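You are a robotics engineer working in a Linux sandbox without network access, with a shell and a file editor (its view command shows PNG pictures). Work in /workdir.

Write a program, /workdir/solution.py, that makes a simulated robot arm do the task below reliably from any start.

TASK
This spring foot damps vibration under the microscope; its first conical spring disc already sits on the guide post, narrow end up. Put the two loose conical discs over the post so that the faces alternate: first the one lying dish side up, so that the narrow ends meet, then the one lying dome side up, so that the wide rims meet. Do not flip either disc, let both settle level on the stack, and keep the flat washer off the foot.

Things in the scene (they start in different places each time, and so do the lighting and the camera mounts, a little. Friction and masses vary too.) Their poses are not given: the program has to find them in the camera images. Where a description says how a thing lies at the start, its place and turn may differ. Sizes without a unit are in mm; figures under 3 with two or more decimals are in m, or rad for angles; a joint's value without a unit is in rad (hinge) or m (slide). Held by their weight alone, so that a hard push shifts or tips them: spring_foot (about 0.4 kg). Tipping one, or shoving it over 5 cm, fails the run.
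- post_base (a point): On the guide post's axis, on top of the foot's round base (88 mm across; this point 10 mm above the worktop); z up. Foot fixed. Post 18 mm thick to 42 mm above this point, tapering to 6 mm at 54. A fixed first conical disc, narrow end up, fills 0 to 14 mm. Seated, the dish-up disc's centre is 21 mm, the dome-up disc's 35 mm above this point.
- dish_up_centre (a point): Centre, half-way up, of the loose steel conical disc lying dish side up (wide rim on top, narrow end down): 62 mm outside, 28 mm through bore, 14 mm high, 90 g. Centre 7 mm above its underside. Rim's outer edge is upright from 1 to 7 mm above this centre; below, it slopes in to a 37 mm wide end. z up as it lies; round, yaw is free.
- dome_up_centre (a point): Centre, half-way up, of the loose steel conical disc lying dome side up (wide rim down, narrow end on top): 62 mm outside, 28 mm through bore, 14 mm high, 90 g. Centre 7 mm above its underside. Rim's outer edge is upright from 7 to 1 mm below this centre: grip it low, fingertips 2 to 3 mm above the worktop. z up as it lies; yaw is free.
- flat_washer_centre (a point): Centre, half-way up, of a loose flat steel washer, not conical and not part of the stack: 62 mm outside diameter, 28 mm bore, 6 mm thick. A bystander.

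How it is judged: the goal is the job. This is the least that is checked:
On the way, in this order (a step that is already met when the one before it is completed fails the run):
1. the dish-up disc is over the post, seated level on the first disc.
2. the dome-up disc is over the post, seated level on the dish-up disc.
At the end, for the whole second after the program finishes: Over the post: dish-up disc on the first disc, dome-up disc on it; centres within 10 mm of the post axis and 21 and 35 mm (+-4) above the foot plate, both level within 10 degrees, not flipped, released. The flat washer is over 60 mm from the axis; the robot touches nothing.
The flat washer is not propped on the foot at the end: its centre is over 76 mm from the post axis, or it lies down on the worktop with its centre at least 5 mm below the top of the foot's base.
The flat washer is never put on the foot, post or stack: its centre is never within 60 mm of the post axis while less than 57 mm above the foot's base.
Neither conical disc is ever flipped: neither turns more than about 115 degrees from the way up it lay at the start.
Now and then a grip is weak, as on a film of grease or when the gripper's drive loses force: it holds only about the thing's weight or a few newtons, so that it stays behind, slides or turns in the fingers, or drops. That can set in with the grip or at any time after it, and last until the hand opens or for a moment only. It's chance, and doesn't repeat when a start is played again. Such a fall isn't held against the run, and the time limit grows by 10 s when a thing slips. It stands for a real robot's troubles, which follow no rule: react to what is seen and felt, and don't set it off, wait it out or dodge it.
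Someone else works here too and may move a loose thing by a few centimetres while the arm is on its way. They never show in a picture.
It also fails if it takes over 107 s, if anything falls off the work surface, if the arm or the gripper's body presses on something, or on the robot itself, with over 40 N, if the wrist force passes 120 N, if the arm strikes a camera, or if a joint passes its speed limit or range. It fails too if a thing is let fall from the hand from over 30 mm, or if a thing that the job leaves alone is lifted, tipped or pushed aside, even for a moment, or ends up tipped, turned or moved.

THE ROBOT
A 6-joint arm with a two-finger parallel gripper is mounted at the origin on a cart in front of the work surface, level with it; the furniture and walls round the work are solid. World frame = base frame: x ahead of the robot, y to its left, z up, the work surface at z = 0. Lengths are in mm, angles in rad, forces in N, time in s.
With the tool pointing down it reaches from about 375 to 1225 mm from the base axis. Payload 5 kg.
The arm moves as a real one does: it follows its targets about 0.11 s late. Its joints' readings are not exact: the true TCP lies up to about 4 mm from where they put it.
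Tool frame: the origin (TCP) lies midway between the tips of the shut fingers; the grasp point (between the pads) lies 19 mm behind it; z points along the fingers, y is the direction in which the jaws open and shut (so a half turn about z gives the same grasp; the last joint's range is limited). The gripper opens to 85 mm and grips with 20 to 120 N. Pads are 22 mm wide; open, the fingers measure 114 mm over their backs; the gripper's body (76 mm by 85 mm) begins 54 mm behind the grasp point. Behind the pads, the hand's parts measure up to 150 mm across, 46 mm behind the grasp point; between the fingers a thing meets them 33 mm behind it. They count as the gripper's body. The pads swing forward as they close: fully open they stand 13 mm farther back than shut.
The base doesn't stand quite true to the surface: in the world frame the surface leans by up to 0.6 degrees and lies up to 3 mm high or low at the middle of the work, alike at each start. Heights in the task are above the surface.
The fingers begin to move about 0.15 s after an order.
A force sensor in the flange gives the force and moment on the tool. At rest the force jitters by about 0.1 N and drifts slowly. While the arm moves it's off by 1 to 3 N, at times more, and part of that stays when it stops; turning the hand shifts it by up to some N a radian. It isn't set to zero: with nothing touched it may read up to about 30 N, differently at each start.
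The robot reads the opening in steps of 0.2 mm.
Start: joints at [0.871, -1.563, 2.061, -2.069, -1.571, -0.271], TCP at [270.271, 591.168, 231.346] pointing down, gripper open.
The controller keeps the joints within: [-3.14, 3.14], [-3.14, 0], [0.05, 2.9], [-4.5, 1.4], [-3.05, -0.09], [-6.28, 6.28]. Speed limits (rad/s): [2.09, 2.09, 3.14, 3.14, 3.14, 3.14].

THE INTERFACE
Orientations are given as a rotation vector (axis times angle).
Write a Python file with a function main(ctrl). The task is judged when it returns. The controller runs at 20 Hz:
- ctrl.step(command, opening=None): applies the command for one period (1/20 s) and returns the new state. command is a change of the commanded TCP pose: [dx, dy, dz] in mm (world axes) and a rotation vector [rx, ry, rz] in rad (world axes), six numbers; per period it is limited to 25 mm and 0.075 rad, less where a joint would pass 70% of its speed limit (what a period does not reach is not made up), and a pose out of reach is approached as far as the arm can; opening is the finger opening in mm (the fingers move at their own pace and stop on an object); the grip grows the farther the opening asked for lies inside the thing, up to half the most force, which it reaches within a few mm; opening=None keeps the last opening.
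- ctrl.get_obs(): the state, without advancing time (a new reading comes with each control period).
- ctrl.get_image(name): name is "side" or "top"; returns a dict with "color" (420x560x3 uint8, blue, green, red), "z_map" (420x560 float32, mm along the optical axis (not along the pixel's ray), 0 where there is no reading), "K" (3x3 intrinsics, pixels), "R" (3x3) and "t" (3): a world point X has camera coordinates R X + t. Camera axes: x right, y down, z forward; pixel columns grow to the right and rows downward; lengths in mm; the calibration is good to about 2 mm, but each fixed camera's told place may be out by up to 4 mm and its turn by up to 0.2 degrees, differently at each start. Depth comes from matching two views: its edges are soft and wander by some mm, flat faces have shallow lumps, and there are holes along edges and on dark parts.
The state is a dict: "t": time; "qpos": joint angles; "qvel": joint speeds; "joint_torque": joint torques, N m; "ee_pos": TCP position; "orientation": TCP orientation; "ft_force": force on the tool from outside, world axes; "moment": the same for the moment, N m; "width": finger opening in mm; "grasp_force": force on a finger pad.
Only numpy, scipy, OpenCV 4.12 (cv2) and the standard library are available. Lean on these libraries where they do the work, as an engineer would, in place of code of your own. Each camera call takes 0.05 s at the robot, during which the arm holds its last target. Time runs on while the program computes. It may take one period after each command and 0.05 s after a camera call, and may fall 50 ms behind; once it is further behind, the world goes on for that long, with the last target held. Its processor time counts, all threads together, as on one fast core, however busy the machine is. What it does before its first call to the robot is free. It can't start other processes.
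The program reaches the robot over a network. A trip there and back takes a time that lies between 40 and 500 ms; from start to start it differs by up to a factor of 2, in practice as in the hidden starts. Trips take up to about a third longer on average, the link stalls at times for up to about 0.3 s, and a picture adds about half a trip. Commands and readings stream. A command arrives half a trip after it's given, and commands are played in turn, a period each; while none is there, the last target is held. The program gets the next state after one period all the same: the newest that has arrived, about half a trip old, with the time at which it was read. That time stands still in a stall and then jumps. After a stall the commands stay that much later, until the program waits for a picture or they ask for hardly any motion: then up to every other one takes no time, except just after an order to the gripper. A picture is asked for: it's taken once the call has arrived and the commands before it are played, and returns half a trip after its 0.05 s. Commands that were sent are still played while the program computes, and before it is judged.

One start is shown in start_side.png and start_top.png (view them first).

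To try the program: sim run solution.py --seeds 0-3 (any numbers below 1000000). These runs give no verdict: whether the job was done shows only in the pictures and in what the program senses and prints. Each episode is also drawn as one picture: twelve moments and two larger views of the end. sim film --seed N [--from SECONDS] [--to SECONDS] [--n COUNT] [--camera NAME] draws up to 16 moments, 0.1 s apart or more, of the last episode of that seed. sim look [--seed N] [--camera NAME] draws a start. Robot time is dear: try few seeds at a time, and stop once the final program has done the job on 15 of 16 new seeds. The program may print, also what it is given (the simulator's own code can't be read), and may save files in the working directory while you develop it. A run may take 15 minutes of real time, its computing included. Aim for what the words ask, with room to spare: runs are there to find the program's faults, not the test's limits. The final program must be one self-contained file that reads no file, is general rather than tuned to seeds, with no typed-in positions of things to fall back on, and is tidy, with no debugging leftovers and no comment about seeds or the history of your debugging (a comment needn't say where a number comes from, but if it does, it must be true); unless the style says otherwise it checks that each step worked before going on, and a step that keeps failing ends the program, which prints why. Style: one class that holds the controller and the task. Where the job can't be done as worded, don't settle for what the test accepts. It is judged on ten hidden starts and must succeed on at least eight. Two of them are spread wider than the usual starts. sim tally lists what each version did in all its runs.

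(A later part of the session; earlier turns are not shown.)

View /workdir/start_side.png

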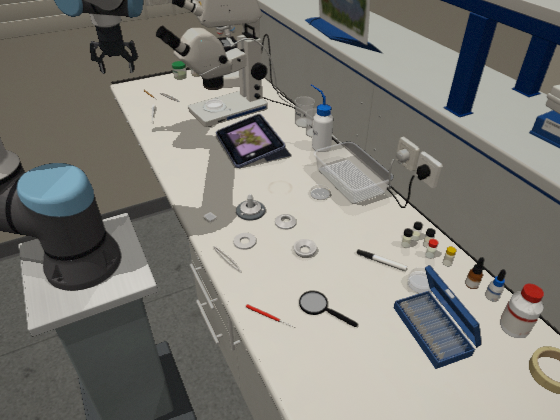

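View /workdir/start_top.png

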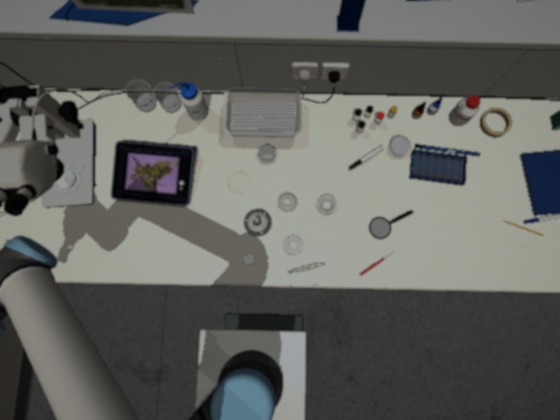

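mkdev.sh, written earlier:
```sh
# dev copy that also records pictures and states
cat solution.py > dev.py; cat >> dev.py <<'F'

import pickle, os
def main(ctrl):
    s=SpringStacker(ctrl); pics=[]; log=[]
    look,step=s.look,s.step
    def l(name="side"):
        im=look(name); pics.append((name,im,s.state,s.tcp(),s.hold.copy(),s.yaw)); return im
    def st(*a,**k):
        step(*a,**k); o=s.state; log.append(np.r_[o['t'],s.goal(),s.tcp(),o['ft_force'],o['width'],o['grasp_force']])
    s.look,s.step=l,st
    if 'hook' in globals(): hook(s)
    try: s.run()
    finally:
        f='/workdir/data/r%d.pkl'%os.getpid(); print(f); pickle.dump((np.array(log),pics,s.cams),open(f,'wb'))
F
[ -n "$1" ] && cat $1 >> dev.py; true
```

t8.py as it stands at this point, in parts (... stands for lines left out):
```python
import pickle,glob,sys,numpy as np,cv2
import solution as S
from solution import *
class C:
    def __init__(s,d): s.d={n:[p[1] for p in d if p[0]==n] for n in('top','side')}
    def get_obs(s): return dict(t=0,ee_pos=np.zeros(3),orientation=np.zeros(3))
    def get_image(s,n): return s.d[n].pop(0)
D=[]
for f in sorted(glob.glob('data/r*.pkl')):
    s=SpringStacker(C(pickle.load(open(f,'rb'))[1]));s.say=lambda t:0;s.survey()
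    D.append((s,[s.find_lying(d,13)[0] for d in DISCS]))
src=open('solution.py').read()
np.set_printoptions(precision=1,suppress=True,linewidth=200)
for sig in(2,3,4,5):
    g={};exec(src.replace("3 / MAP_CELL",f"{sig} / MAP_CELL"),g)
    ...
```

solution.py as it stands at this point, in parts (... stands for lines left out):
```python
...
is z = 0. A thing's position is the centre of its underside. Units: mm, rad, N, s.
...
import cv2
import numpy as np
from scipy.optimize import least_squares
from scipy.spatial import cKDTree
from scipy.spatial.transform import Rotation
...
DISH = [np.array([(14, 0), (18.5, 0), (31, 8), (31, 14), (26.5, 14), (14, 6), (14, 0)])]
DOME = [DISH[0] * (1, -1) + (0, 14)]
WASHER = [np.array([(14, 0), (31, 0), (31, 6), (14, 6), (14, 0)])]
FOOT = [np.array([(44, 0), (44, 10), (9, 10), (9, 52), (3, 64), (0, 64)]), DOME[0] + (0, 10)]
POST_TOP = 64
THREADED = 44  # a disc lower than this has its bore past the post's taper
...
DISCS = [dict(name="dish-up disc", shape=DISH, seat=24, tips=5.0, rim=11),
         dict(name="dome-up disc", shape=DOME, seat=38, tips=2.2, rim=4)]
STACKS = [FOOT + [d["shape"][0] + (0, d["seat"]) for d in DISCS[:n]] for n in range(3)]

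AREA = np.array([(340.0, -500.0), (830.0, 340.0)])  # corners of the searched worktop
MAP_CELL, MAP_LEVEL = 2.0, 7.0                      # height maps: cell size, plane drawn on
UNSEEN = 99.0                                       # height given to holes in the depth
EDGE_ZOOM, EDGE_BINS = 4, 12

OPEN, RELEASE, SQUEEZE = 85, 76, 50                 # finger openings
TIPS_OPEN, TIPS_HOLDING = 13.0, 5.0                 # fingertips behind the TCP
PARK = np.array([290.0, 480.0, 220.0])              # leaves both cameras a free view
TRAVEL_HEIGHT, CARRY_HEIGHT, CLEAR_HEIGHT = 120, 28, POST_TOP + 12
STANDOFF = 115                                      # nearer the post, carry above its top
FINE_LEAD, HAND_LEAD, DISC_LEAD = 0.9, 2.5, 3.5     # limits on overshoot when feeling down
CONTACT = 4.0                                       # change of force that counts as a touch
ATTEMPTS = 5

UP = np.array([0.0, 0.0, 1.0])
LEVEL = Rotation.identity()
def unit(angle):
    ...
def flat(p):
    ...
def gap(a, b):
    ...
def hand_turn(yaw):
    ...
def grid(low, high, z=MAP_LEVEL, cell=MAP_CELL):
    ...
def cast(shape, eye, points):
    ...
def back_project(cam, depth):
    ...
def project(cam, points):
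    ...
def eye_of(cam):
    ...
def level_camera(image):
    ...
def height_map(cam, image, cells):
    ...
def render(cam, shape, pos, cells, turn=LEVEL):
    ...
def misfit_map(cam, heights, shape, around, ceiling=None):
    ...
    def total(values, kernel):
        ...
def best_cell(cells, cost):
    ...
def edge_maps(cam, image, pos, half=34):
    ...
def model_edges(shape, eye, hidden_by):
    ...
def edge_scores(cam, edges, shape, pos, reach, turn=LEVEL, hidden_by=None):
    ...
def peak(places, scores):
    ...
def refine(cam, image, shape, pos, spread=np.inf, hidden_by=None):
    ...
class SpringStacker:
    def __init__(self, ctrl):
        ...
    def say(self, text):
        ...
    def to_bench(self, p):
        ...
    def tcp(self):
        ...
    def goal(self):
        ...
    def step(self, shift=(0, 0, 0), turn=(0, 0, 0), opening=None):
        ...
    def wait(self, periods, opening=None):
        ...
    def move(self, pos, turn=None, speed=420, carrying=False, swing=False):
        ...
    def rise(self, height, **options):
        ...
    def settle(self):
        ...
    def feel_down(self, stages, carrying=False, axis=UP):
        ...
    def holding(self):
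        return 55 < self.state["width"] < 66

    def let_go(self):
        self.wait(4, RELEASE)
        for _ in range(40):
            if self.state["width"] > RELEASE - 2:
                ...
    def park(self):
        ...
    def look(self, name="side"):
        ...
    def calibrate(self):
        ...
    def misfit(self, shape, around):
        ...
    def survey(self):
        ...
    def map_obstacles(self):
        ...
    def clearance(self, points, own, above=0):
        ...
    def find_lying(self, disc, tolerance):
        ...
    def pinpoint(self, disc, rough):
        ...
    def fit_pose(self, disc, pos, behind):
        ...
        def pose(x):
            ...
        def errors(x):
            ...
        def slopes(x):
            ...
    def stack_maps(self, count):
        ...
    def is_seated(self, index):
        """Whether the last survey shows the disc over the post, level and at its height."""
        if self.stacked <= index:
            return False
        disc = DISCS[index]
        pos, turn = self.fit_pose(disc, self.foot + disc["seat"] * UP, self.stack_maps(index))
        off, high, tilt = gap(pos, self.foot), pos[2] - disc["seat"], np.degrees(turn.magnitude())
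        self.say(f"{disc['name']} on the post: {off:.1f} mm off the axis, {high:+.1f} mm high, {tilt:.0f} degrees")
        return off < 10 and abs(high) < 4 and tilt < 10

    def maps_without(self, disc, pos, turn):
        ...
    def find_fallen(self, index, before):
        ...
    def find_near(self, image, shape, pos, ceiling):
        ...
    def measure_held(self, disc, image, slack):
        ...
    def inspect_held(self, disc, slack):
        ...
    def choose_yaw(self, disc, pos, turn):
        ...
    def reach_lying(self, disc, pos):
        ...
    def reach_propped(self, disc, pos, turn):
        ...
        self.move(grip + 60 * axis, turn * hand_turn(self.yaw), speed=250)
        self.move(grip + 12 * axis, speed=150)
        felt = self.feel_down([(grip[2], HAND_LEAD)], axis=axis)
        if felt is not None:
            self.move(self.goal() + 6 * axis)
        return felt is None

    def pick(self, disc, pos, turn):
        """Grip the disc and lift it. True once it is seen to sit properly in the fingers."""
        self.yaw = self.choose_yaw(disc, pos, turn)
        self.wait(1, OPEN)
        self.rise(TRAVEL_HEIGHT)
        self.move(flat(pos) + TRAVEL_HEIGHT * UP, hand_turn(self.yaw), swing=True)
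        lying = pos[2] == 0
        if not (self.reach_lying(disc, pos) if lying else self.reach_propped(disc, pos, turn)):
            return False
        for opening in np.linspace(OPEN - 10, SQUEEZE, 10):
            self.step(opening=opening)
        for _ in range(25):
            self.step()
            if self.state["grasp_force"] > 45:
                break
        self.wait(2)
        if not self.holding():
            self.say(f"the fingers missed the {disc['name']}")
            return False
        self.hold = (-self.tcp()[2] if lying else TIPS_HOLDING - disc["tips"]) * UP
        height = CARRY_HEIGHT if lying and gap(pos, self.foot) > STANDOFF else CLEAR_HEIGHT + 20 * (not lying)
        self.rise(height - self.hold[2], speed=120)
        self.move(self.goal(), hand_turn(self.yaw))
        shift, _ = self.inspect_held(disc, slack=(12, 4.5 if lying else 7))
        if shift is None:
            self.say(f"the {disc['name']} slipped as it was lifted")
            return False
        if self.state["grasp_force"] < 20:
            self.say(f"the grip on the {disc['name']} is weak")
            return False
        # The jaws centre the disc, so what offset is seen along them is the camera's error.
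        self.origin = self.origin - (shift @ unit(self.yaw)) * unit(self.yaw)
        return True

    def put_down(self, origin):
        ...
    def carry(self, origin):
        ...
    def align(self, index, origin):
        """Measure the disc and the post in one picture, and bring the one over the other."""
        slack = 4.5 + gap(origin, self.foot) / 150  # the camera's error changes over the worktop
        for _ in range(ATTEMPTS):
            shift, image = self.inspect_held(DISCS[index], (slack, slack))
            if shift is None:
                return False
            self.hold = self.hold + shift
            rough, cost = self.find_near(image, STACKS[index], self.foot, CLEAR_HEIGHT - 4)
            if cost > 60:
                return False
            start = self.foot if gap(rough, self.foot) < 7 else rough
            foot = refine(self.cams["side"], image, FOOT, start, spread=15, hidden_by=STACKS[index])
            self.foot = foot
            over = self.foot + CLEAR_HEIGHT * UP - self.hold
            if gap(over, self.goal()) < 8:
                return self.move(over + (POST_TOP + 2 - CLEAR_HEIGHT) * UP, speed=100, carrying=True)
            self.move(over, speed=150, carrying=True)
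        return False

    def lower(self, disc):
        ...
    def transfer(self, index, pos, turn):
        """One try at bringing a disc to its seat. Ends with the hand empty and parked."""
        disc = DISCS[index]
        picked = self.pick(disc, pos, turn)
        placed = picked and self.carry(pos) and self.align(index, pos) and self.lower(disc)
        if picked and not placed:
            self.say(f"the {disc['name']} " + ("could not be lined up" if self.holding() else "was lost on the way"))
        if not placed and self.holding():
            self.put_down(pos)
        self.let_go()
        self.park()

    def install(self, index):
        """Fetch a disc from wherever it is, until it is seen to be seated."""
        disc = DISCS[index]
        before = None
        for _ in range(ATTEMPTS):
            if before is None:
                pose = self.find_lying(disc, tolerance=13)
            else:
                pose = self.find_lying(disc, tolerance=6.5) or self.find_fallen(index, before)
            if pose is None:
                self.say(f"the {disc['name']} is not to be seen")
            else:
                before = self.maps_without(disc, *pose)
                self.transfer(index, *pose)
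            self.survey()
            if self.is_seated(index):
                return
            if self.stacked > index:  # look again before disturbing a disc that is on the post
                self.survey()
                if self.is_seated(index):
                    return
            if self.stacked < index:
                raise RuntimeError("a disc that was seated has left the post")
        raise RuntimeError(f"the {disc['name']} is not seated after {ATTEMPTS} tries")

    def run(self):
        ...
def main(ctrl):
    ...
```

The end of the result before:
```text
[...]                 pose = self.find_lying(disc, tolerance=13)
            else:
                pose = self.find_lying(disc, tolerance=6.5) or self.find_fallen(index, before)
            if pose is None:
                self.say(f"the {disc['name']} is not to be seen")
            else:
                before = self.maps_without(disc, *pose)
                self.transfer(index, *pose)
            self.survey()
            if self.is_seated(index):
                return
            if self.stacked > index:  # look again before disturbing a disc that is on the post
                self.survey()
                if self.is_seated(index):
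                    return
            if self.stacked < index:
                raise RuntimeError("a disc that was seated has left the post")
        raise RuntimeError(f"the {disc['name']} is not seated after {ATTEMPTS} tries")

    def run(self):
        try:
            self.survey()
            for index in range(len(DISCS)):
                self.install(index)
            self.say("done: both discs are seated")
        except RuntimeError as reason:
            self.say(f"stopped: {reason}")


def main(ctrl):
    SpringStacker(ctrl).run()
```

```bash
cd /workdir; python3 - <<'E'
s=open('solution.py').read()
a='''            foot = refine(self.cams["side"], image, FOOT, start, spread=15, hidden_by=STACKS[index])
            self.foot = foot
'''
assert a in s
s=s.replace(a,'''            self.foot = refine(self.cams["side"], image, FOOT, start, spread=15, hidden_by=STACKS[index])
''')
open('solution.py','w').write(s)
E
sim run solution.py --seeds 100-107
```

```text
seed 100: ran (76.99 s, 1.66 s of it while the program computed)
  peaks (forces smoothed over 0.04 s; joint_speed as a share of its limit): {'wrist_N': 54.81, 'joint_speed': 0.42}
  printed:
     42.6 s  dish-up disc on the post: 2.0 mm off the axis, +2.7 mm high, 6 degrees
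     75.2 s  dome-up disc on the post: 1.9 mm off the axis, +1.9 mm high, 2 degrees
     75.2 s  done: both discs are seated
seed 101: ran (75.58 s, 1.45 s of it while the program computed)
  peaks (forces smoothed over 0.04 s; joint_speed as a share of its limit): {'wrist_N': 42.07, 'joint_speed': 0.38}
  printed:
     39.8 s  dish-up disc on the post: 3.3 mm off the axis, +0.7 mm high, 4 degrees
     73.8 s  dome-up disc on the post: 2.4 mm off the axis, +1.7 mm high, 6 degrees
     73.8 s  done: both discs are seated
seed 102: ran (84.17 s, 1.73 s of it while the program computed)
  peaks (forces smoothed over 0.04 s; joint_speed as a share of its limit): {'wrist_N': 40.85, 'joint_speed': 0.39}; upsets: ['disc_dish_up was moved 26 mm at 5.9 s']
  printed:
      7.8 s  the dish-up disc is no longer where it was seen
     51.0 s  dish-up disc on the post: 1.3 mm off the axis, +0.6 mm high, 2 degrees
     82.5 s  dome-up disc on the post: 1.1 mm off the axis, -0.1 mm high, 5 degrees
     82.5 s  done: both discs are seated
seed 103: ran (72.86 s, 1.58 s of it while the program computed)
  peaks (forces smoothed over 0.04 s; joint_speed as a share of its limit): {'wrist_N': 51.58, 'joint_speed': 0.43}; upsets: ['disc_dish_up was moved 18 mm at 4.6 s']
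  printed:
      6.7 s  the dish-up disc is no longer where it was seen
     41.7 s  dish-up disc on the post: 1.2 mm off the axis, +1.0 mm high, 1 degrees
     71.2 s  dome-up disc on the post: 2.1 mm off the axis, -0.1 mm high, 3 degrees
     71.2 s  done: both discs are seated
seed 104: ran (64.54 s, 1.34 s of it while the program computed)
  peaks (forces smoothed over 0.04 s; joint_speed as a share of its limit): {'wrist_N': 27.82, 'joint_speed': 0.36}
  printed:
     33.8 s  dish-up disc on the post: 0.4 mm off the axis, +3.2 mm high, 2 degrees
     62.9 s  dome-up disc on the post: 0.7 mm off the axis, +0.4 mm high, 3 degrees
     62.9 s  done: both discs are seated
seed 105: stopped at 4.52 s: the arm or the gripper's body pressed on something with over 40 N (gripper body/arm wrist3 on stereo_microscope_c11) (4.52 s, 0.42 s of it while the program computed)
  peaks (forces smoothed over 0.04 s; joint_speed as a share of its limit): {'wrist_N': 52.01, 'joint_speed': 0.22}
seed 106: ran (68.89 s, 1.48 s of it while the program computed)
  peaks (forces smoothed over 0.04 s; joint_speed as a share of its limit): {'wrist_N': 32.14, 'joint_speed': 0.35}
  printed:
     37.0 s  dish-up disc on the post: 1.1 mm off the axis, +3.2 mm high, 3 degrees
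     67.0 s  dome-up disc on the post: 2.5 mm off the axis, +2.6 mm high, 2 degrees
     67.0 s  done: both discs are seated
seed 107: ran (60.08 s, 1.45 s of it while the program computed)
  peaks (forces smoothed over 0.04 s; joint_speed as a share of its limit): {'wrist_N': 42.42, 'joint_speed': 0.41}
  printed:
     31.3 s  dish-up disc on the post: 2.4 mm off the axis, +1.1 mm high, 4 degrees
     58.4 s  dome-up disc on the post: 1.1 mm off the axis, +1.0 mm high, 3 degrees
     58.4 s  done: both discs are seated
seed 100 drawn, picture: /workdir/pics/film_32_100.png
seed 101 drawn, picture: /workdir/pics/film_32_101.png
seed 102 drawn, picture: /workdir/pics/film_32_102.png
seed 103 drawn, picture: /workdir/pics/film_32_103.png
seed 104 drawn, picture: /workdir/pics/film_32_104.png
seed 105 drawn, picture: /workdir/pics/film_32_105.png
seed 106 drawn, picture: /workdir/pics/film_32_106.png
seed 107 drawn, picture: /workdir/pics/film_32_107.png
8 run
```

```bash
cd /workdir; sim film --seed 105 --from 2.5 --to 4.6 --n 6 --camera top; sim film --seed 105 --from 2.5 --to 4.6 --n 6 --camera side
cat > t11.py <<'E'
import pickle,glob,numpy as np,cv2
from solution import *
img=np.full((900,1400,3),255,np.uint8)
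for f in sorted(glob.glob('data/r*.pkl')):
    log,pics,cams=pickle.load(open(f,'rb'));P=[]
    for name,im,*_ in pics[:4]:
        p=back_project(im,im['z_map'])[im['z_map']>0];P.append(p[(p[:,2]>100)&(p[:,2]<520)&(p[:,0]>350)&(p[:,0]<900)&(p[:,1]>200)&(p[:,1]<900)])
    P=np.vstack(P)
    for p in P[np.argsort(P[:,2])]:
        img[int(900-p[0]),int(900-p[1])]=cv2.applyColorMap(np.uint8([[p[2]/2.1]]),cv2.COLORMAP_TURBO)[0,0]
        img[int(900-p[2]),int(400+p[0])]=(0,0,0) if p[1]>420 else (0,0,255)
for x in range(0,900,100):
    cv2.line(img,(0,900-x),(1400,900-x),(200,200,200));cv2.putText(img,str(x),(702,900-x),0,.4,(0,0,0));cv2.line(img,(900-x,0),(900-x,600),(200,200,200));cv2.putText(img,'y%d'%x,(900-x,610),0,.4,(0,0,0));cv2.putText(img,'x%d'%x,(400+x,880),0,.4,(0,0,0))
cv2.circle(img,(900-591,900-270),5,(0,0,0),-1)
cv2.imwrite('m.png',img)
E
python3 t11.py
```

View /workdir/pics/film_32_105.png

View /workdir/m.png

```text
picture: /workdir/pics/part_1_105.png
picture: /workdir/pics/part_2_105.png
```

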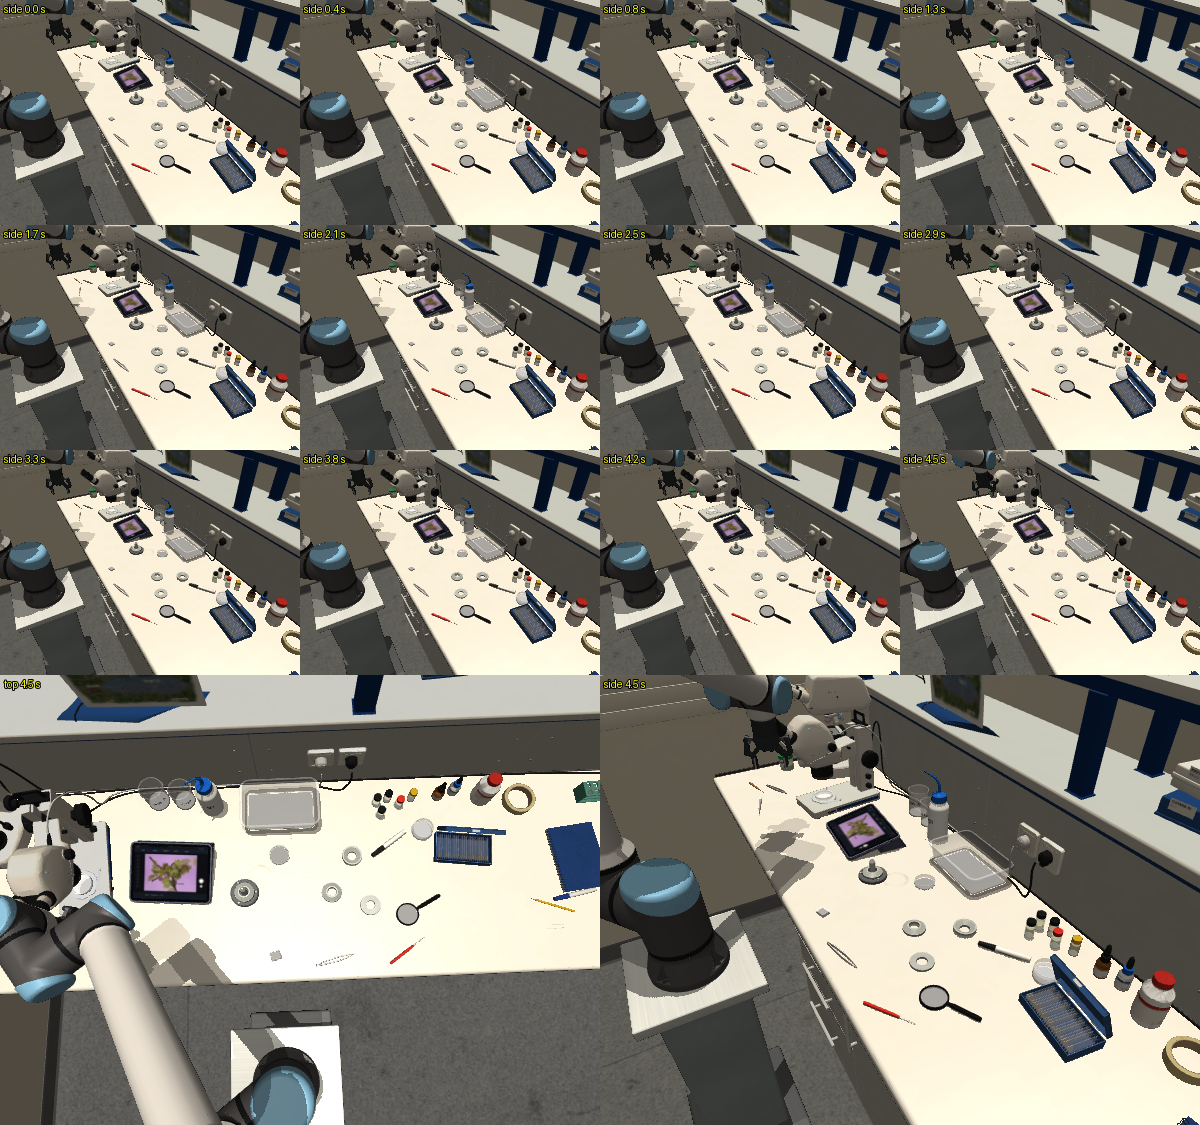

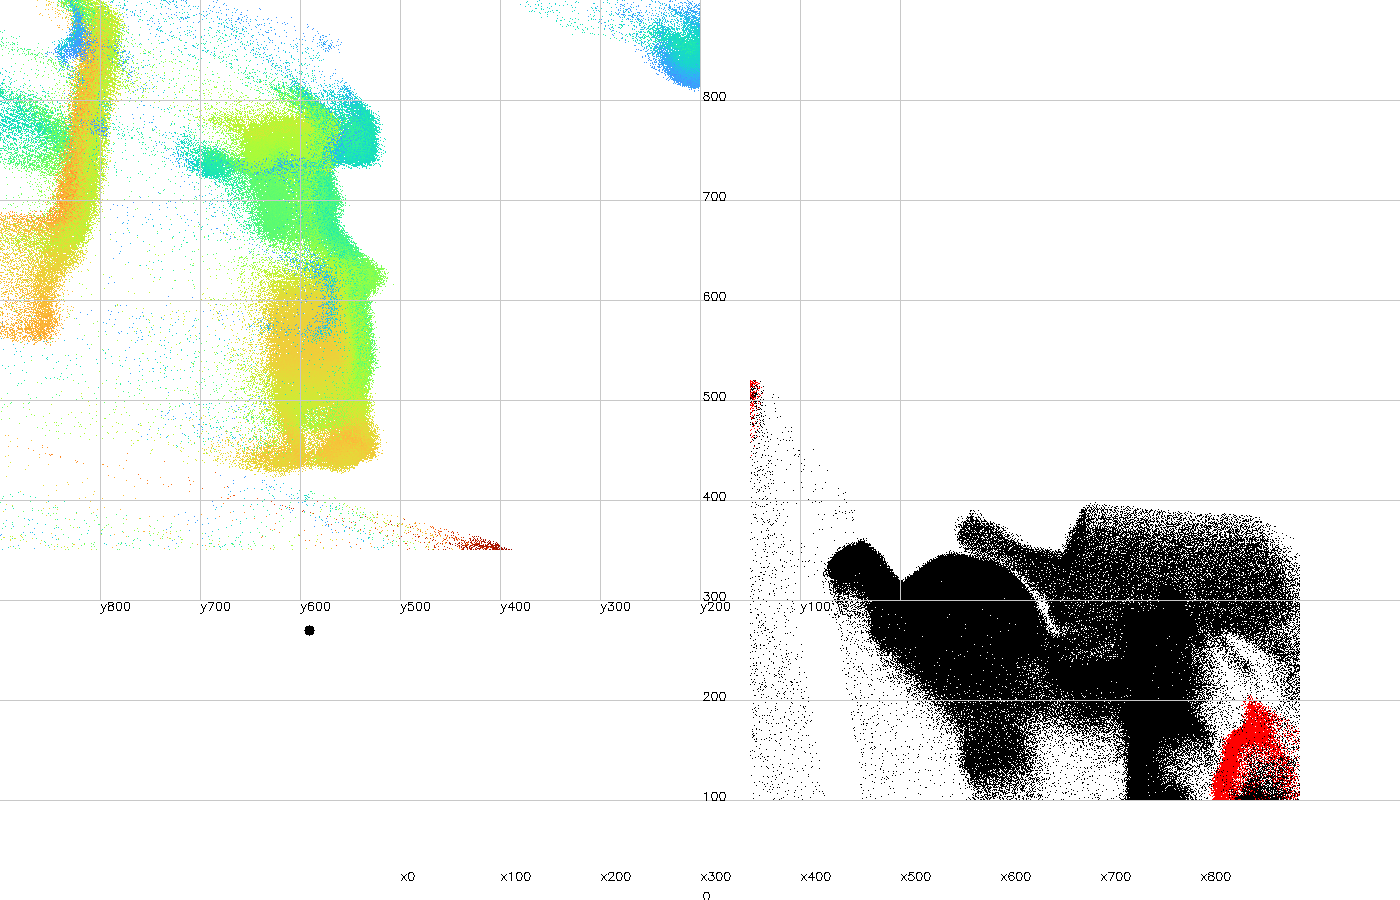

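```bash
cd /workdir; python3 - <<'E'
s=open('solution.py').read()
def rep(a,b):
    global s
    assert s.count(a)==1,a
    s=s.replace(a,b)
rep("PARK = np.array([290.0, 480.0, 220.0])              # leaves both cameras a free view","PARK = np.array([235.0, 420.0, 220.0])              # clear of the cameras' view and of the microscope")
rep("""        try:
            self.survey()""","""        try:
            self.park()
            self.survey()""")
rep("return off < 10 and abs(high) < 4 and tilt < 10","return off < 10 and abs(high) < 6 and tilt < 10  # depth alone may be 3 mm out in height")
open('solution.py','w').write(s)
import numpy as np
a=235+420j;eye=430+520j
for b in(750+50j,720+200j,650+300j,400-350j):
    p=a*(b/a)**np.linspace(0,1,200);print(b,abs(p-eye).min().round())
E
sim run solution.py --seeds 105; sim run solution.py --seeds 200-207
```

```text
(750+50j) 142.0
(720+200j) 128.0
(650+300j) 118.0
(400-350j) 188.0
seed 105: ran (83.72 s, 1.6 s of it while the program computed)
  peaks (forces smoothed over 0.04 s; joint_speed as a share of its limit): {'wrist_N': 33.82, 'joint_speed': 0.37}; upsets: ['disc_dish_up was moved 29 mm at 6.8 s']
  printed:
      8.5 s  the dish-up disc is no longer where it was seen
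     50.6 s  dish-up disc on the post: 3.2 mm off the axis, -1.6 mm high, 6 degrees
     82.0 s  dome-up disc on the post: 3.3 mm off the axis, -2.2 mm high, 7 degrees
     82.0 s  done: both discs are seated
seed 105 drawn, picture: /workdir/pics/film_33_105.png
1 run
seed 200: ran (59.22 s, 2.03 s of it while the program computed)
  peaks (forces smoothed over 0.04 s; joint_speed as a share of its limit): {'wrist_N': 30.02, 'joint_speed': 0.38}
  printed:
     32.4 s  dish-up disc on the post: 3.1 mm off the axis, -0.6 mm high, 3 degrees
     57.4 s  dome-up disc on the post: 3.0 mm off the axis, -0.8 mm high, 4 degrees
     57.4 s  done: both discs are seated
seed 201: ran (60.24 s, 1.38 s of it while the program computed)
  peaks (forces smoothed over 0.04 s; joint_speed as a share of its limit): {'wrist_N': 28.76, 'joint_speed': 0.39}
  printed:
     31.0 s  dish-up disc on the post: 1.5 mm off the axis, -3.2 mm high, 7 degrees
     58.5 s  dome-up disc on the post: 0.2 mm off the axis, -2.3 mm high, 5 degrees
     58.5 s  done: both discs are seated
seed 202: ran (60.23 s, 1.61 s of it while the program computed)
  peaks (forces smoothed over 0.04 s; joint_speed as a share of its limit): {'wrist_N': 36.12, 'joint_speed': 0.4}
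  printed:
     33.3 s  dish-up disc on the post: 4.1 mm off the axis, +1.9 mm high, 6 degrees
     58.5 s  dome-up disc on the post: 3.6 mm off the axis, +1.3 mm high, 5 degrees
     58.5 s  done: both discs are seated
seed 203: ran (75.09 s, 1.88 s of it while the program computed)
  peaks (forces smoothed over 0.04 s; joint_speed as a share of its limit): {'wrist_N': 48.73, 'joint_speed': 0.45}; upsets: ['disc_dish_up was moved 23 mm at 6.0 s']
  printed:
      7.5 s  the dish-up disc is no longer where it was seen
     44.2 s  dish-up disc on the post: 0.8 mm off the axis, +3.0 mm high, 2 degrees
     73.2 s  dome-up disc on the post: 1.5 mm off the axis, +0.6 mm high, 4 degrees
     73.2 s  done: both discs are seated
seed 204: ran (85.12 s, 1.85 s of it while the program computed)
  peaks (forces smoothed over 0.04 s; joint_speed as a share of its limit): {'wrist_N': 46.4, 'joint_speed': 0.45}
  printed:
     35.0 s  dish-up disc on the post: 3.6 mm off the axis, +1.2 mm high, 2 degrees
     48.0 s  the dome-up disc slipped as it was lifted
     83.4 s  dome-up disc on the post: 2.7 mm off the axis, +1.7 mm high, 4 degrees
     83.4 s  done: both discs are seated
seed 205: ran (76.61 s, 2.23 s of it while the program computed)
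  peaks (forces smoothed over 0.04 s; joint_speed as a share of its limit): {'wrist_N': 28.71, 'joint_speed': 0.36}; upsets: ['disc_dish_up was moved 21 mm at 6.3 s']
  printed:
      8.0 s  the dish-up disc is no longer where it was seen
     45.4 s  dish-up disc on the post: 1.0 mm off the axis, +1.7 mm high, 5 degrees
     74.9 s  dome-up disc on the post: 1.4 mm off the axis, +1.2 mm high, 7 degrees
     74.9 s  done: both discs are seated
seed 206: ran (108.5 s, 2.17 s of it while the program computed)
  peaks (forces smoothed over 0.04 s; joint_speed as a share of its limit): {'wrist_N': 37.52, 'joint_speed': 0.41}; upsets: ['disc_dish_up was moved 22 mm at 7.1 s']
  printed:
      8.7 s  the dish-up disc is no longer where it was seen
     52.0 s  dish-up disc on the post: 3.7 mm off the axis, +1.9 mm high, 7 degrees
     66.9 s  the dome-up disc slipped as it was lifted
    106.7 s  dome-up disc on the post: 2.6 mm off the axis, +2.1 mm high, 2 degrees
    106.7 s  done: both discs are seated
seed 207: ran (87.58 s, 2.41 s of it while the program computed)
  peaks (forces smoothed over 0.04 s; joint_speed as a share of its limit): {'wrist_N': 25.33, 'joint_speed': 0.42}; upsets: ['disc_dish_up was moved 16 mm at 7.2 s']
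  printed:
      9.2 s  the dish-up disc is no longer where it was seen
     52.8 s  dish-up disc on the post: 0.6 mm off the axis, +1.7 mm high, 4 degrees
     85.9 s  dome-up disc on the post: 1.3 mm off the axis, +1.1 mm high, 3 degrees
     85.9 s  done: both discs are seated
seed 200 drawn, picture: /workdir/pics/film_41_200.png
seed 201 drawn, picture: /workdir/pics/film_41_201.png
seed 202 drawn, picture: /workdir/pics/film_41_202.png
seed 203 drawn, picture: /workdir/pics/film_41_203.png
seed 204 drawn, picture: /workdir/pics/film_41_204.png
seed 205 drawn, picture: /workdir/pics/film_41_205.png
seed 206 drawn, picture: /workdir/pics/film_41_206.png
seed 207 drawn, picture: /workdir/pics/film_41_207.png
8 run
```

```bash
cd /workdir; sim film --seed 206 --from 64 --to 72 --n 8 --camera side; python3 -c "
import cv2,numpy as np
r=[cv2.resize(cv2.imread(f'pics/film_41_{s}.png')[810:990,780:1020],None,fx=1.8,fy=1.8,interpolation=cv2.INTER_CUBIC) for s in range(200,208)]
cv2.imwrite('m.png',np.vstack([np.hstack(r[:4]),np.hstack(r[4:])]))"
```

View /workdir/m.png

View /workdir/pics/part_3_206.png

```text
picture: /workdir/pics/part_3_206.png
```

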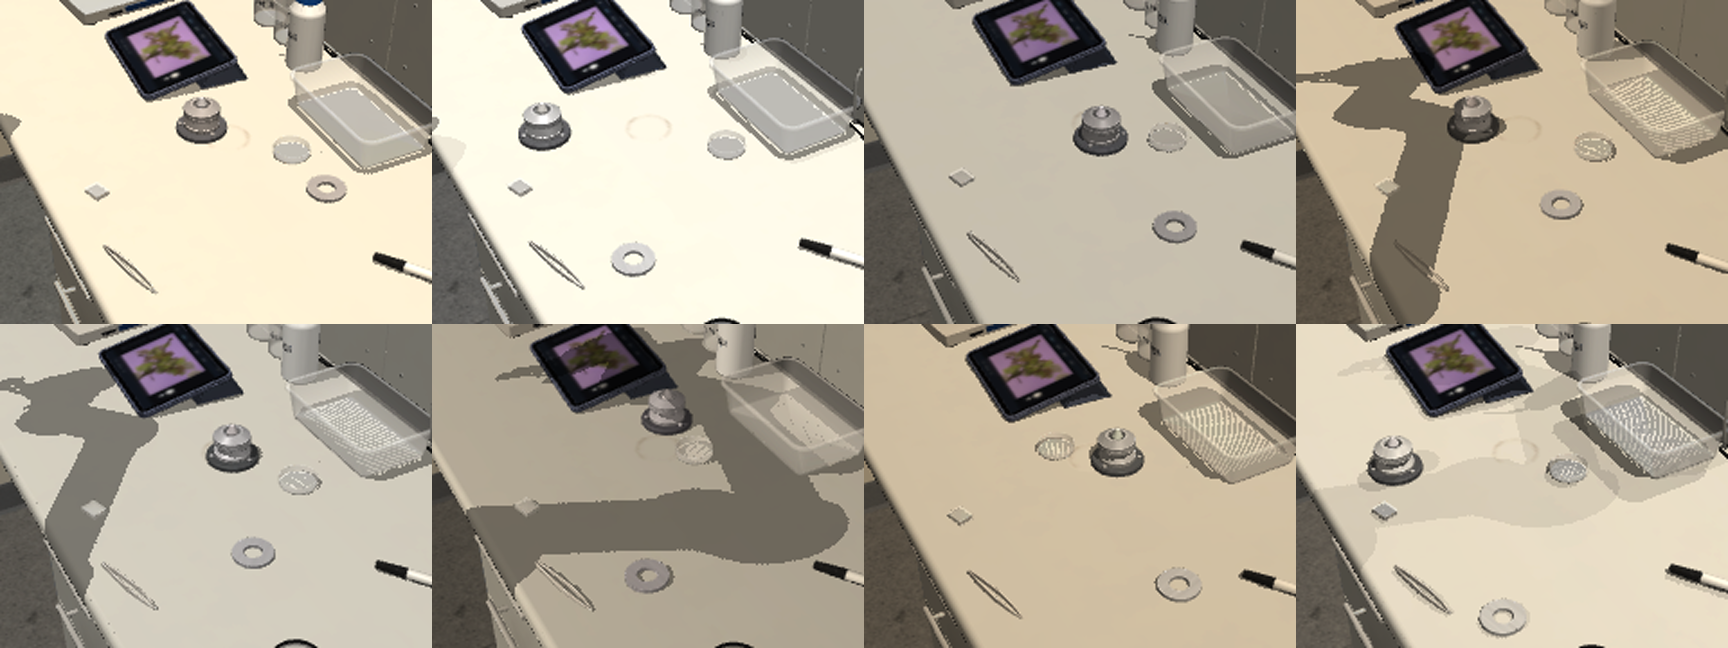

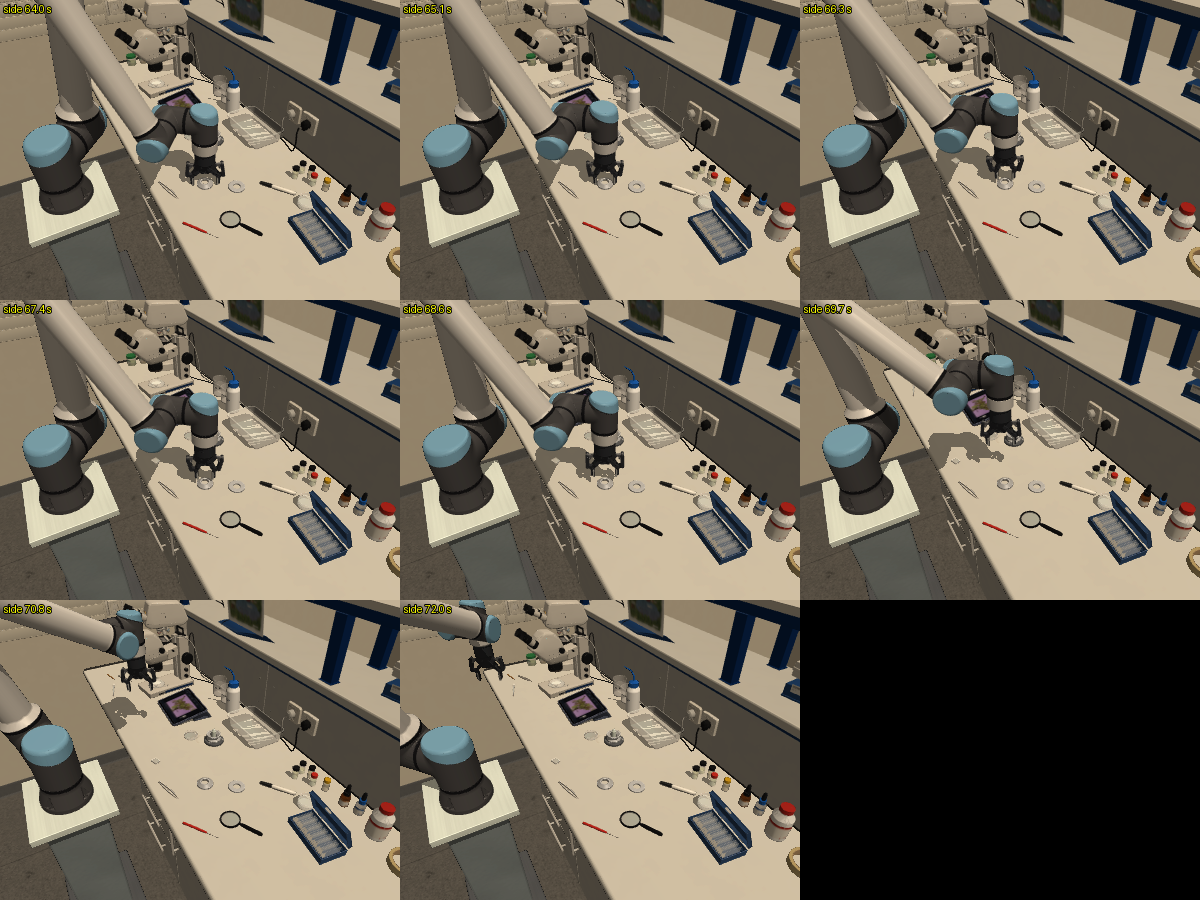

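```bash
cd /workdir; python3 - <<'E'
s=open('solution.py').read()
def rep(a,b):
    global s
    assert s.count(a)==1,a
    s=s.replace(a,b)
rep('''    def pick(self, disc, pos, turn):
        """Grip the disc and lift it. True once it is seen to sit properly in the fingers."""
        self.yaw = self.choose_yaw(disc, pos, turn)
        self.wait(1, OPEN)
        self.rise(TRAVEL_HEIGHT)
        self.move(flat(pos) + TRAVEL_HEIGHT * UP, hand_turn(self.yaw), swing=True)
        lying = pos[2] == 0
''','''    def pick(self, disc, pos, turn):
        """Go to the disc and take it; if it stays behind on the worktop, try once more from there."""
        self.yaw = self.choose_yaw(disc, pos, turn)
        self.move(flat(pos) + TRAVEL_HEIGHT * UP, hand_turn(self.yaw), swing=True)
        if self.grip_and_lift(disc, pos, turn):
            return True
        if pos[2] != 0 or self.state["width"] > HELD_WIDTH[0]:
            return False
        self.let_go(OPEN)
        return self.grip_and_lift(disc, pos, turn)

    def grip_and_lift(self, disc, pos, turn):
        """True once the disc is lifted and seen to sit properly in the fingers."""
        lying = pos[2] == 0
''')
rep('''        return 55 < self.state["width"] < 66

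    def let_go(self):
        self.wait(4, RELEASE)
        for _ in range(40):
            if self.state["width"] > RELEASE - 2:''','''        return HELD_WIDTH[0] < self.state["width"] < HELD_WIDTH[1]

    def let_go(self, opening=RELEASE):
        self.wait(4, opening)
        for _ in range(40):
            if self.state["width"] > opening - 3:''')
rep("TIPS_OPEN, TIPS_HOLDING =","HELD_WIDTH = (55, 66)                               # opening read with a disc in the fingers\nTIPS_OPEN, TIPS_HOLDING =")
open('solution.py','w').write(s)
E
sim run solution.py --seeds 300-307
```

```text
seed 300: ran (84.15 s, 1.95 s of it while the program computed)
  peaks (forces smoothed over 0.04 s; joint_speed as a share of its limit): {'wrist_N': 43.13, 'joint_speed': 0.43}; upsets: ['disc_dish_up was moved 15 mm at 6.6 s']
  printed:
      8.4 s  the dish-up disc is no longer where it was seen
     51.4 s  dish-up disc on the post: 1.0 mm off the axis, +1.0 mm high, 4 degrees
     82.4 s  dome-up disc on the post: 1.0 mm off the axis, +0.8 mm high, 3 degrees
     82.4 s  done: both discs are seated
seed 301: ran (74.98 s, 2.25 s of it while the program computed)
  peaks (forces smoothed over 0.04 s; joint_speed as a share of its limit): {'wrist_N': 38.24, 'joint_speed': 0.44}; upsets: ['disc_dish_up was moved 23 mm at 5.8 s']
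  printed:
      7.6 s  the dish-up disc is no longer where it was seen
     44.6 s  dish-up disc on the post: 1.2 mm off the axis, +1.3 mm high, 2 degrees
     73.2 s  dome-up disc on the post: 2.4 mm off the axis, +0.6 mm high, 2 degrees
     73.2 s  done: both discs are seated
seed 302: ran (80.04 s, 2.22 s of it while the program computed)
  peaks (forces smoothed over 0.04 s; joint_speed as a share of its limit): {'wrist_N': 29.7, 'joint_speed': 0.38}; upsets: ['disc_dish_up was moved 35 mm at 6.4 s']
  printed:
      8.2 s  the dish-up disc is no longer where it was seen
     47.8 s  dish-up disc on the post: 2.9 mm off the axis, +1.3 mm high, 6 degrees
     78.3 s  dome-up disc on the post: 1.0 mm off the axis, -0.4 mm high, 5 degrees
     78.3 s  done: both discs are seated
seed 303: ran (87.28 s, 2.17 s of it while the program computed)
  peaks (forces smoothed over 0.04 s; joint_speed as a share of its limit): {'wrist_N': 41.75, 'joint_speed': 0.4}
  printed:
     34.1 s  dish-up disc on the post: 2.0 mm off the axis, +2.1 mm high, 7 degrees
     46.4 s  the grip on the dome-up disc is weak
     85.5 s  dome-up disc on the post: 2.6 mm off the axis, +2.3 mm high, 7 degrees
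     85.5 s  done: both discs are seated
seed 304: ran (59.77 s, 1.5 s of it while the program computed)
  peaks (forces smoothed over 0.04 s; joint_speed as a share of its limit): {'wrist_N': 39.84, 'joint_speed': 0.42}
  printed:
     33.6 s  dish-up disc on the post: 3.4 mm off the axis, +2.1 mm high, 7 degrees
     58.1 s  dome-up disc on the post: 2.8 mm off the axis, +1.8 mm high, 7 degrees
     58.1 s  done: both discs are seated
seed 305: ran (70.13 s, 1.76 s of it while the program computed)
  peaks (forces smoothed over 0.04 s; joint_speed as a share of its limit): {'wrist_N': 30.52, 'joint_speed': 0.38}; upsets: ['disc_dish_up was moved 32 mm at 5.0 s']
  printed:
      7.0 s  the dish-up disc is no longer where it was seen
     41.1 s  dish-up disc on the post: 2.6 mm off the axis, +0.7 mm high, 1 degrees
     68.5 s  dome-up disc on the post: 1.5 mm off the axis, +1.2 mm high, 4 degrees
     68.5 s  done: both discs are seated
seed 306: ran (96.8 s, 2.05 s of it while the program computed)
  peaks (forces smoothed over 0.04 s; joint_speed as a share of its limit): {'wrist_N': 46.95, 'joint_speed': 0.42}; upsets: ['disc_dish_up was moved 31 mm at 6.5 s']
  printed:
      8.5 s  the dish-up disc is no longer where it was seen
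     51.0 s  dish-up disc on the post: 0.9 mm off the axis, +1.2 mm high, 4 degrees
     65.5 s  the dome-up disc slipped as it was lifted
     95.0 s  dome-up disc on the post: 0.5 mm off the axis, +0.9 mm high, 2 degrees
     95.0 s  done: both discs are seated
seed 307: ran (67.53 s, 1.48 s of it while the program computed)
  peaks (forces smoothed over 0.04 s; joint_speed as a share of its limit): {'wrist_N': 42.93, 'joint_speed': 0.42}
  printed:
     35.4 s  dish-up disc on the post: 5.2 mm off the axis, +0.2 mm high, 4 degrees
     65.8 s  dome-up disc on the post: 5.4 mm off the axis, +2.0 mm high, 3 degrees
     65.8 s  done: both discs are seated
seed 300 drawn, picture: /workdir/pics/film_49_300.png
seed 301 drawn, picture: /workdir/pics/film_49_301.png
seed 302 drawn, picture: /workdir/pics/film_49_302.png
seed 303 drawn, picture: /workdir/pics/film_49_303.png
seed 304 drawn, picture: /workdir/pics/film_49_304.png
seed 305 drawn, picture: /workdir/pics/film_49_305.png
seed 306 drawn, picture: /workdir/pics/film_49_306.png
seed 307 drawn, picture: /workdir/pics/film_49_307.png
8 run
```

```bash
cd /workdir; sim run solution.py --seeds 308-315; python3 -c "
import cv2,numpy as np,glob
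r=[cv2.resize(cv2.imread(glob.glob(f'pics/film_*_{s}.png')[0])[810:1010,780:1020],None,fx=1.8,fy=1.8,interpolation=cv2.INTER_CUBIC) for s in range(300,316)]
cv2.imwrite('m.png',np.vstack([np.hstack(r[i:i+4]) for i in range(0,16,4)]))"; sim tally; grep -nE "DBG|seed|pickle|open\(" solution.py; grep -c "^class " solution.py
```

View /workdir/m.png

```text
seed 308: ran (72.99 s, 1.89 s of it while the program computed)
  peaks (forces smoothed over 0.04 s; joint_speed as a share of its limit): {'wrist_N': 49.82, 'joint_speed': 0.43}; upsets: ['disc_dish_up was moved 21 mm at 5.1 s']
  printed:
      6.9 s  the dish-up disc is no longer where it was seen
     42.1 s  dish-up disc on the post: 1.6 mm off the axis, +1.4 mm high, 6 degrees
     71.2 s  dome-up disc on the post: 1.1 mm off the axis, +1.3 mm high, 1 degrees
     71.2 s  done: both discs are seated
seed 309: ran (64.22 s, 1.63 s of it while the program computed)
  peaks (forces smoothed over 0.04 s; joint_speed as a share of its limit): {'wrist_N': 39.23, 'joint_speed': 0.42}
  printed:
     34.3 s  dish-up disc on the post: 1.9 mm off the axis, +1.8 mm high, 2 degrees
     62.5 s  dome-up disc on the post: 0.6 mm off the axis, +1.8 mm high, 5 degrees
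     62.5 s  done: both discs are seated
seed 310: ran (62.71 s, 1.68 s of it while the program computed)
  peaks (forces smoothed over 0.04 s; joint_speed as a share of its limit): {'wrist_N': 51.04, 'joint_speed': 0.44}
  printed:
     34.4 s  dish-up disc on the post: 5.6 mm off the axis, +1.3 mm high, 3 degrees
     61.0 s  dome-up disc on the post: 2.0 mm off the axis, +1.6 mm high, 5 degrees
     61.0 s  done: both discs are seated
seed 311: ran (63.66 s, 1.88 s of it while the program computed)
  peaks (forces smoothed over 0.04 s; joint_speed as a share of its limit): {'wrist_N': 38.66, 'joint_speed': 0.4}
  printed:
     33.1 s  dish-up disc on the post: 2.1 mm off the axis, +0.7 mm high, 4 degrees
     62.0 s  dome-up disc on the post: 0.8 mm off the axis, +0.2 mm high, 3 degrees
     62.0 s  done: both discs are seated
seed 312: ran (75.77 s, 2.22 s of it while the program computed)
  peaks (forces smoothed over 0.04 s; joint_speed as a share of its limit): {'wrist_N': 53.81, 'joint_speed': 0.44}; upsets: ['disc_dish_up was moved 31 mm at 6.4 s']
  printed:
      8.0 s  the dish-up disc is no longer where it was seen
     46.7 s  dish-up disc on the post: 3.1 mm off the axis, +0.9 mm high, 0 degrees
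     74.0 s  dome-up disc on the post: 1.1 mm off the axis, -0.8 mm high, 5 degrees
     74.0 s  done: both discs are seated
seed 313: ran (75.81 s, 2.0 s of it while the program computed)
  peaks (forces smoothed over 0.04 s; joint_speed as a share of its limit): {'wrist_N': 49.77, 'joint_speed': 0.43}; upsets: ['disc_dish_up was moved 16 mm at 5.4 s']
  printed:
      7.2 s  the dish-up disc is no longer where it was seen
     43.2 s  dish-up disc on the post: 0.9 mm off the axis, +1.2 mm high, 3 degrees
     74.0 s  dome-up disc on the post: 1.3 mm off the axis, -0.0 mm high, 6 degrees
     74.0 s  done: both discs are seated
seed 314: ran (87.59 s, 2.36 s of it while the program computed)
  peaks (forces smoothed over 0.04 s; joint_speed as a share of its limit): {'wrist_N': 33.31, 'joint_speed': 0.38}; upsets: ['disc_dish_up was moved 18 mm at 7.3 s']
  printed:
      9.1 s  the dish-up disc is no longer where it was seen
     53.3 s  dish-up disc on the post: 0.3 mm off the axis, +1.1 mm high, 6 degrees
     85.8 s  dome-up disc on the post: 1.5 mm off the axis, +1.3 mm high, 7 degrees
     85.8 s  done: both discs are seated
seed 315: ran (68.41 s, 1.81 s of it while the program computed)
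  peaks (forces smoothed over 0.04 s; joint_speed as a share of its limit): {'wrist_N': 27.74, 'joint_speed': 0.36}
  printed:
     37.6 s  dish-up disc on the post: 2.7 mm off the axis, +1.5 mm high, 4 degrees
     66.6 s  dome-up disc on the post: 1.1 mm off the axis, +0.5 mm high, 5 degrees
     66.6 s  done: both discs are seated
seed 308 drawn, picture: /workdir/pics/film_57_308.png
seed 309 drawn, picture: /workdir/pics/film_57_309.png
seed 310 drawn, picture: /workdir/pics/film_57_310.png
seed 311 drawn, picture: /workdir/pics/film_57_311.png
seed 312 drawn, picture: /workdir/pics/film_57_312.png
seed 313 drawn, picture: /workdir/pics/film_57_313.png
seed 314 drawn, picture: /workdir/pics/film_57_314.png
seed 315 drawn, picture: /workdir/pics/film_57_315.png
8 run
versions 1-1: 4 runs
version 2, exp.py: 2 runs, on seeds 0-1; peak wrist force 75 N, highest fall 0 mm, largest shift of a thing to be left alone 0 mm
version 3, dev.py: 3 runs, on seeds 0-2; peak wrist force 30 N, highest fall 0 mm, largest shift of a thing to be left alone 0 mm
version 4, dev.py: 6 runs, on seeds 4-9; peak wrist force 50 N, highest fall 0 mm, largest shift of a thing to be left alone 0 mm
version 5, inj1.py: 1 runs, on seeds 10; peak wrist force 53 N, highest fall 30 mm, largest shift of a thing to be left alone 0 mm
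version 6, inj2.py: 1 runs, on seeds 11; peak wrist force 35 N, highest fall 14 mm, largest shift of a thing to be left alone 0 mm
version 7, inj3.py: 1 runs, on seeds 12; peak wrist force 42 N, highest fall 13 mm, largest shift of a thing to be left alone 0 mm
version 8, inj1.py: 1 runs, on seeds 13; peak wrist force 4 N, highest fall 0 mm, largest shift of a thing to be left alone 0 mm
version 9, inj2.py: 1 runs, on seeds 14; peak wrist force 33 N, highest fall 0 mm, largest shift of a thing to be left alone 0 mm
version 10, dev.py: 4 runs, on seeds 13-16; peak wrist force 48 N, highest fall 0 mm, largest shift of a thing to be left alone 0 mm
version 11, solution.py: 8 runs, on seeds 100-107; peak wrist force 55 N, highest fall 0 mm, largest shift of a thing to be left alone 0 mm
version 12, solution.py: 9 runs, on seeds 105,200-207; peak wrist force 49 N, highest fall 0 mm, largest shift of a thing to be left alone 0 mm
version 13, solution.py as it stands: 16 runs, on seeds 300-315; peak wrist force 54 N, highest fall 10 mm, largest shift of a thing to be left alone 0 mm
1
```

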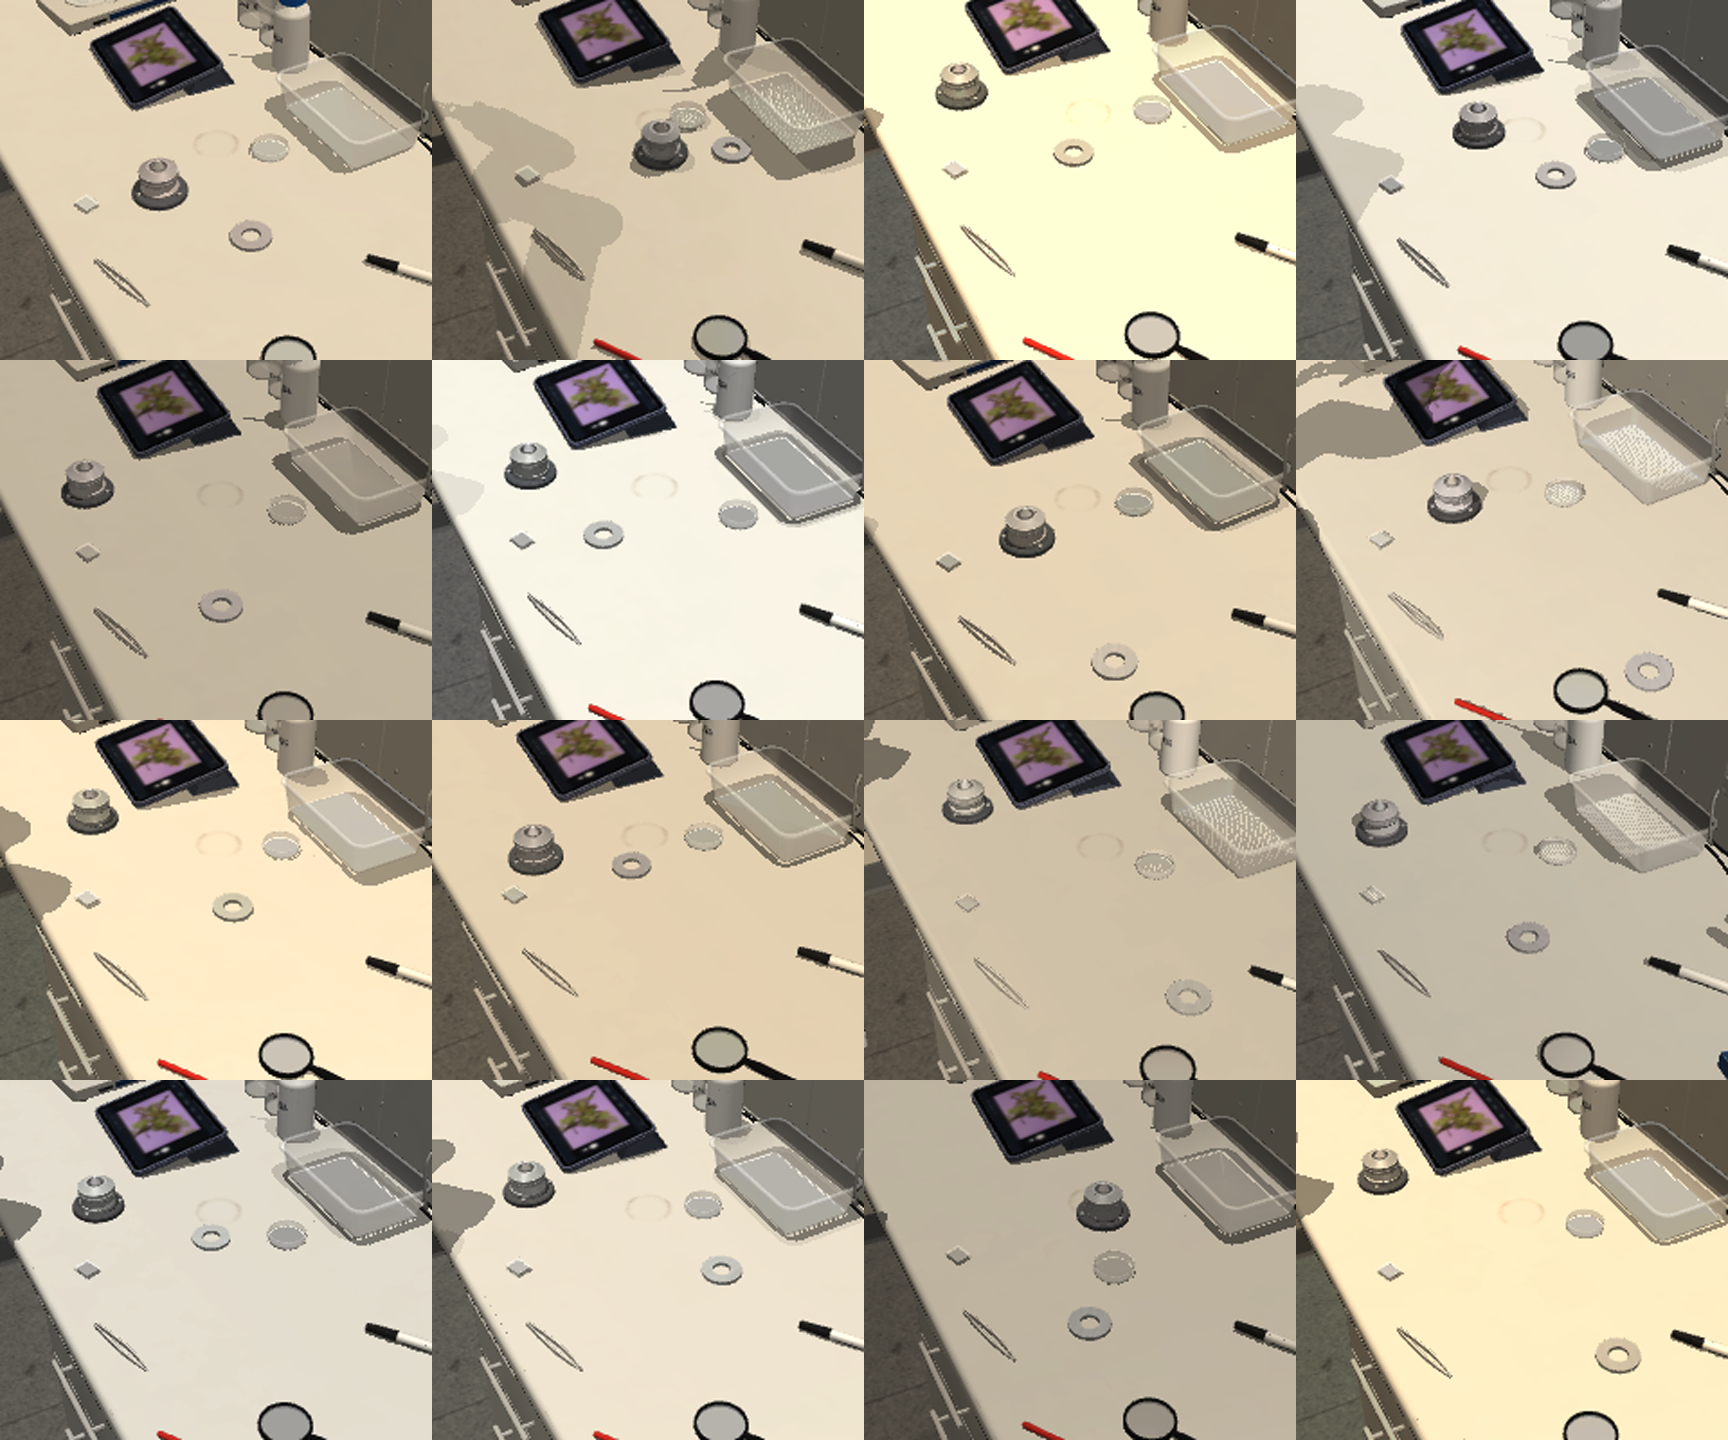

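```bash
cd /workdir; rm -rf t[0-9]*.py inj?.py hk*.py dev.py dbg_version.py exp.py grab.py per.py view.py mkdev.sh m.png v_*.png data __pycache__; ls; sim tally | tail -1
```

```text
pics
solution.py
start_side.png
start_top.png
version 13, solution.py as it stands: 16 runs, on seeds 300-315; peak wrist force 54 N, highest fall 10 mm, largest shift of a thing to be left alone 0 mm
```

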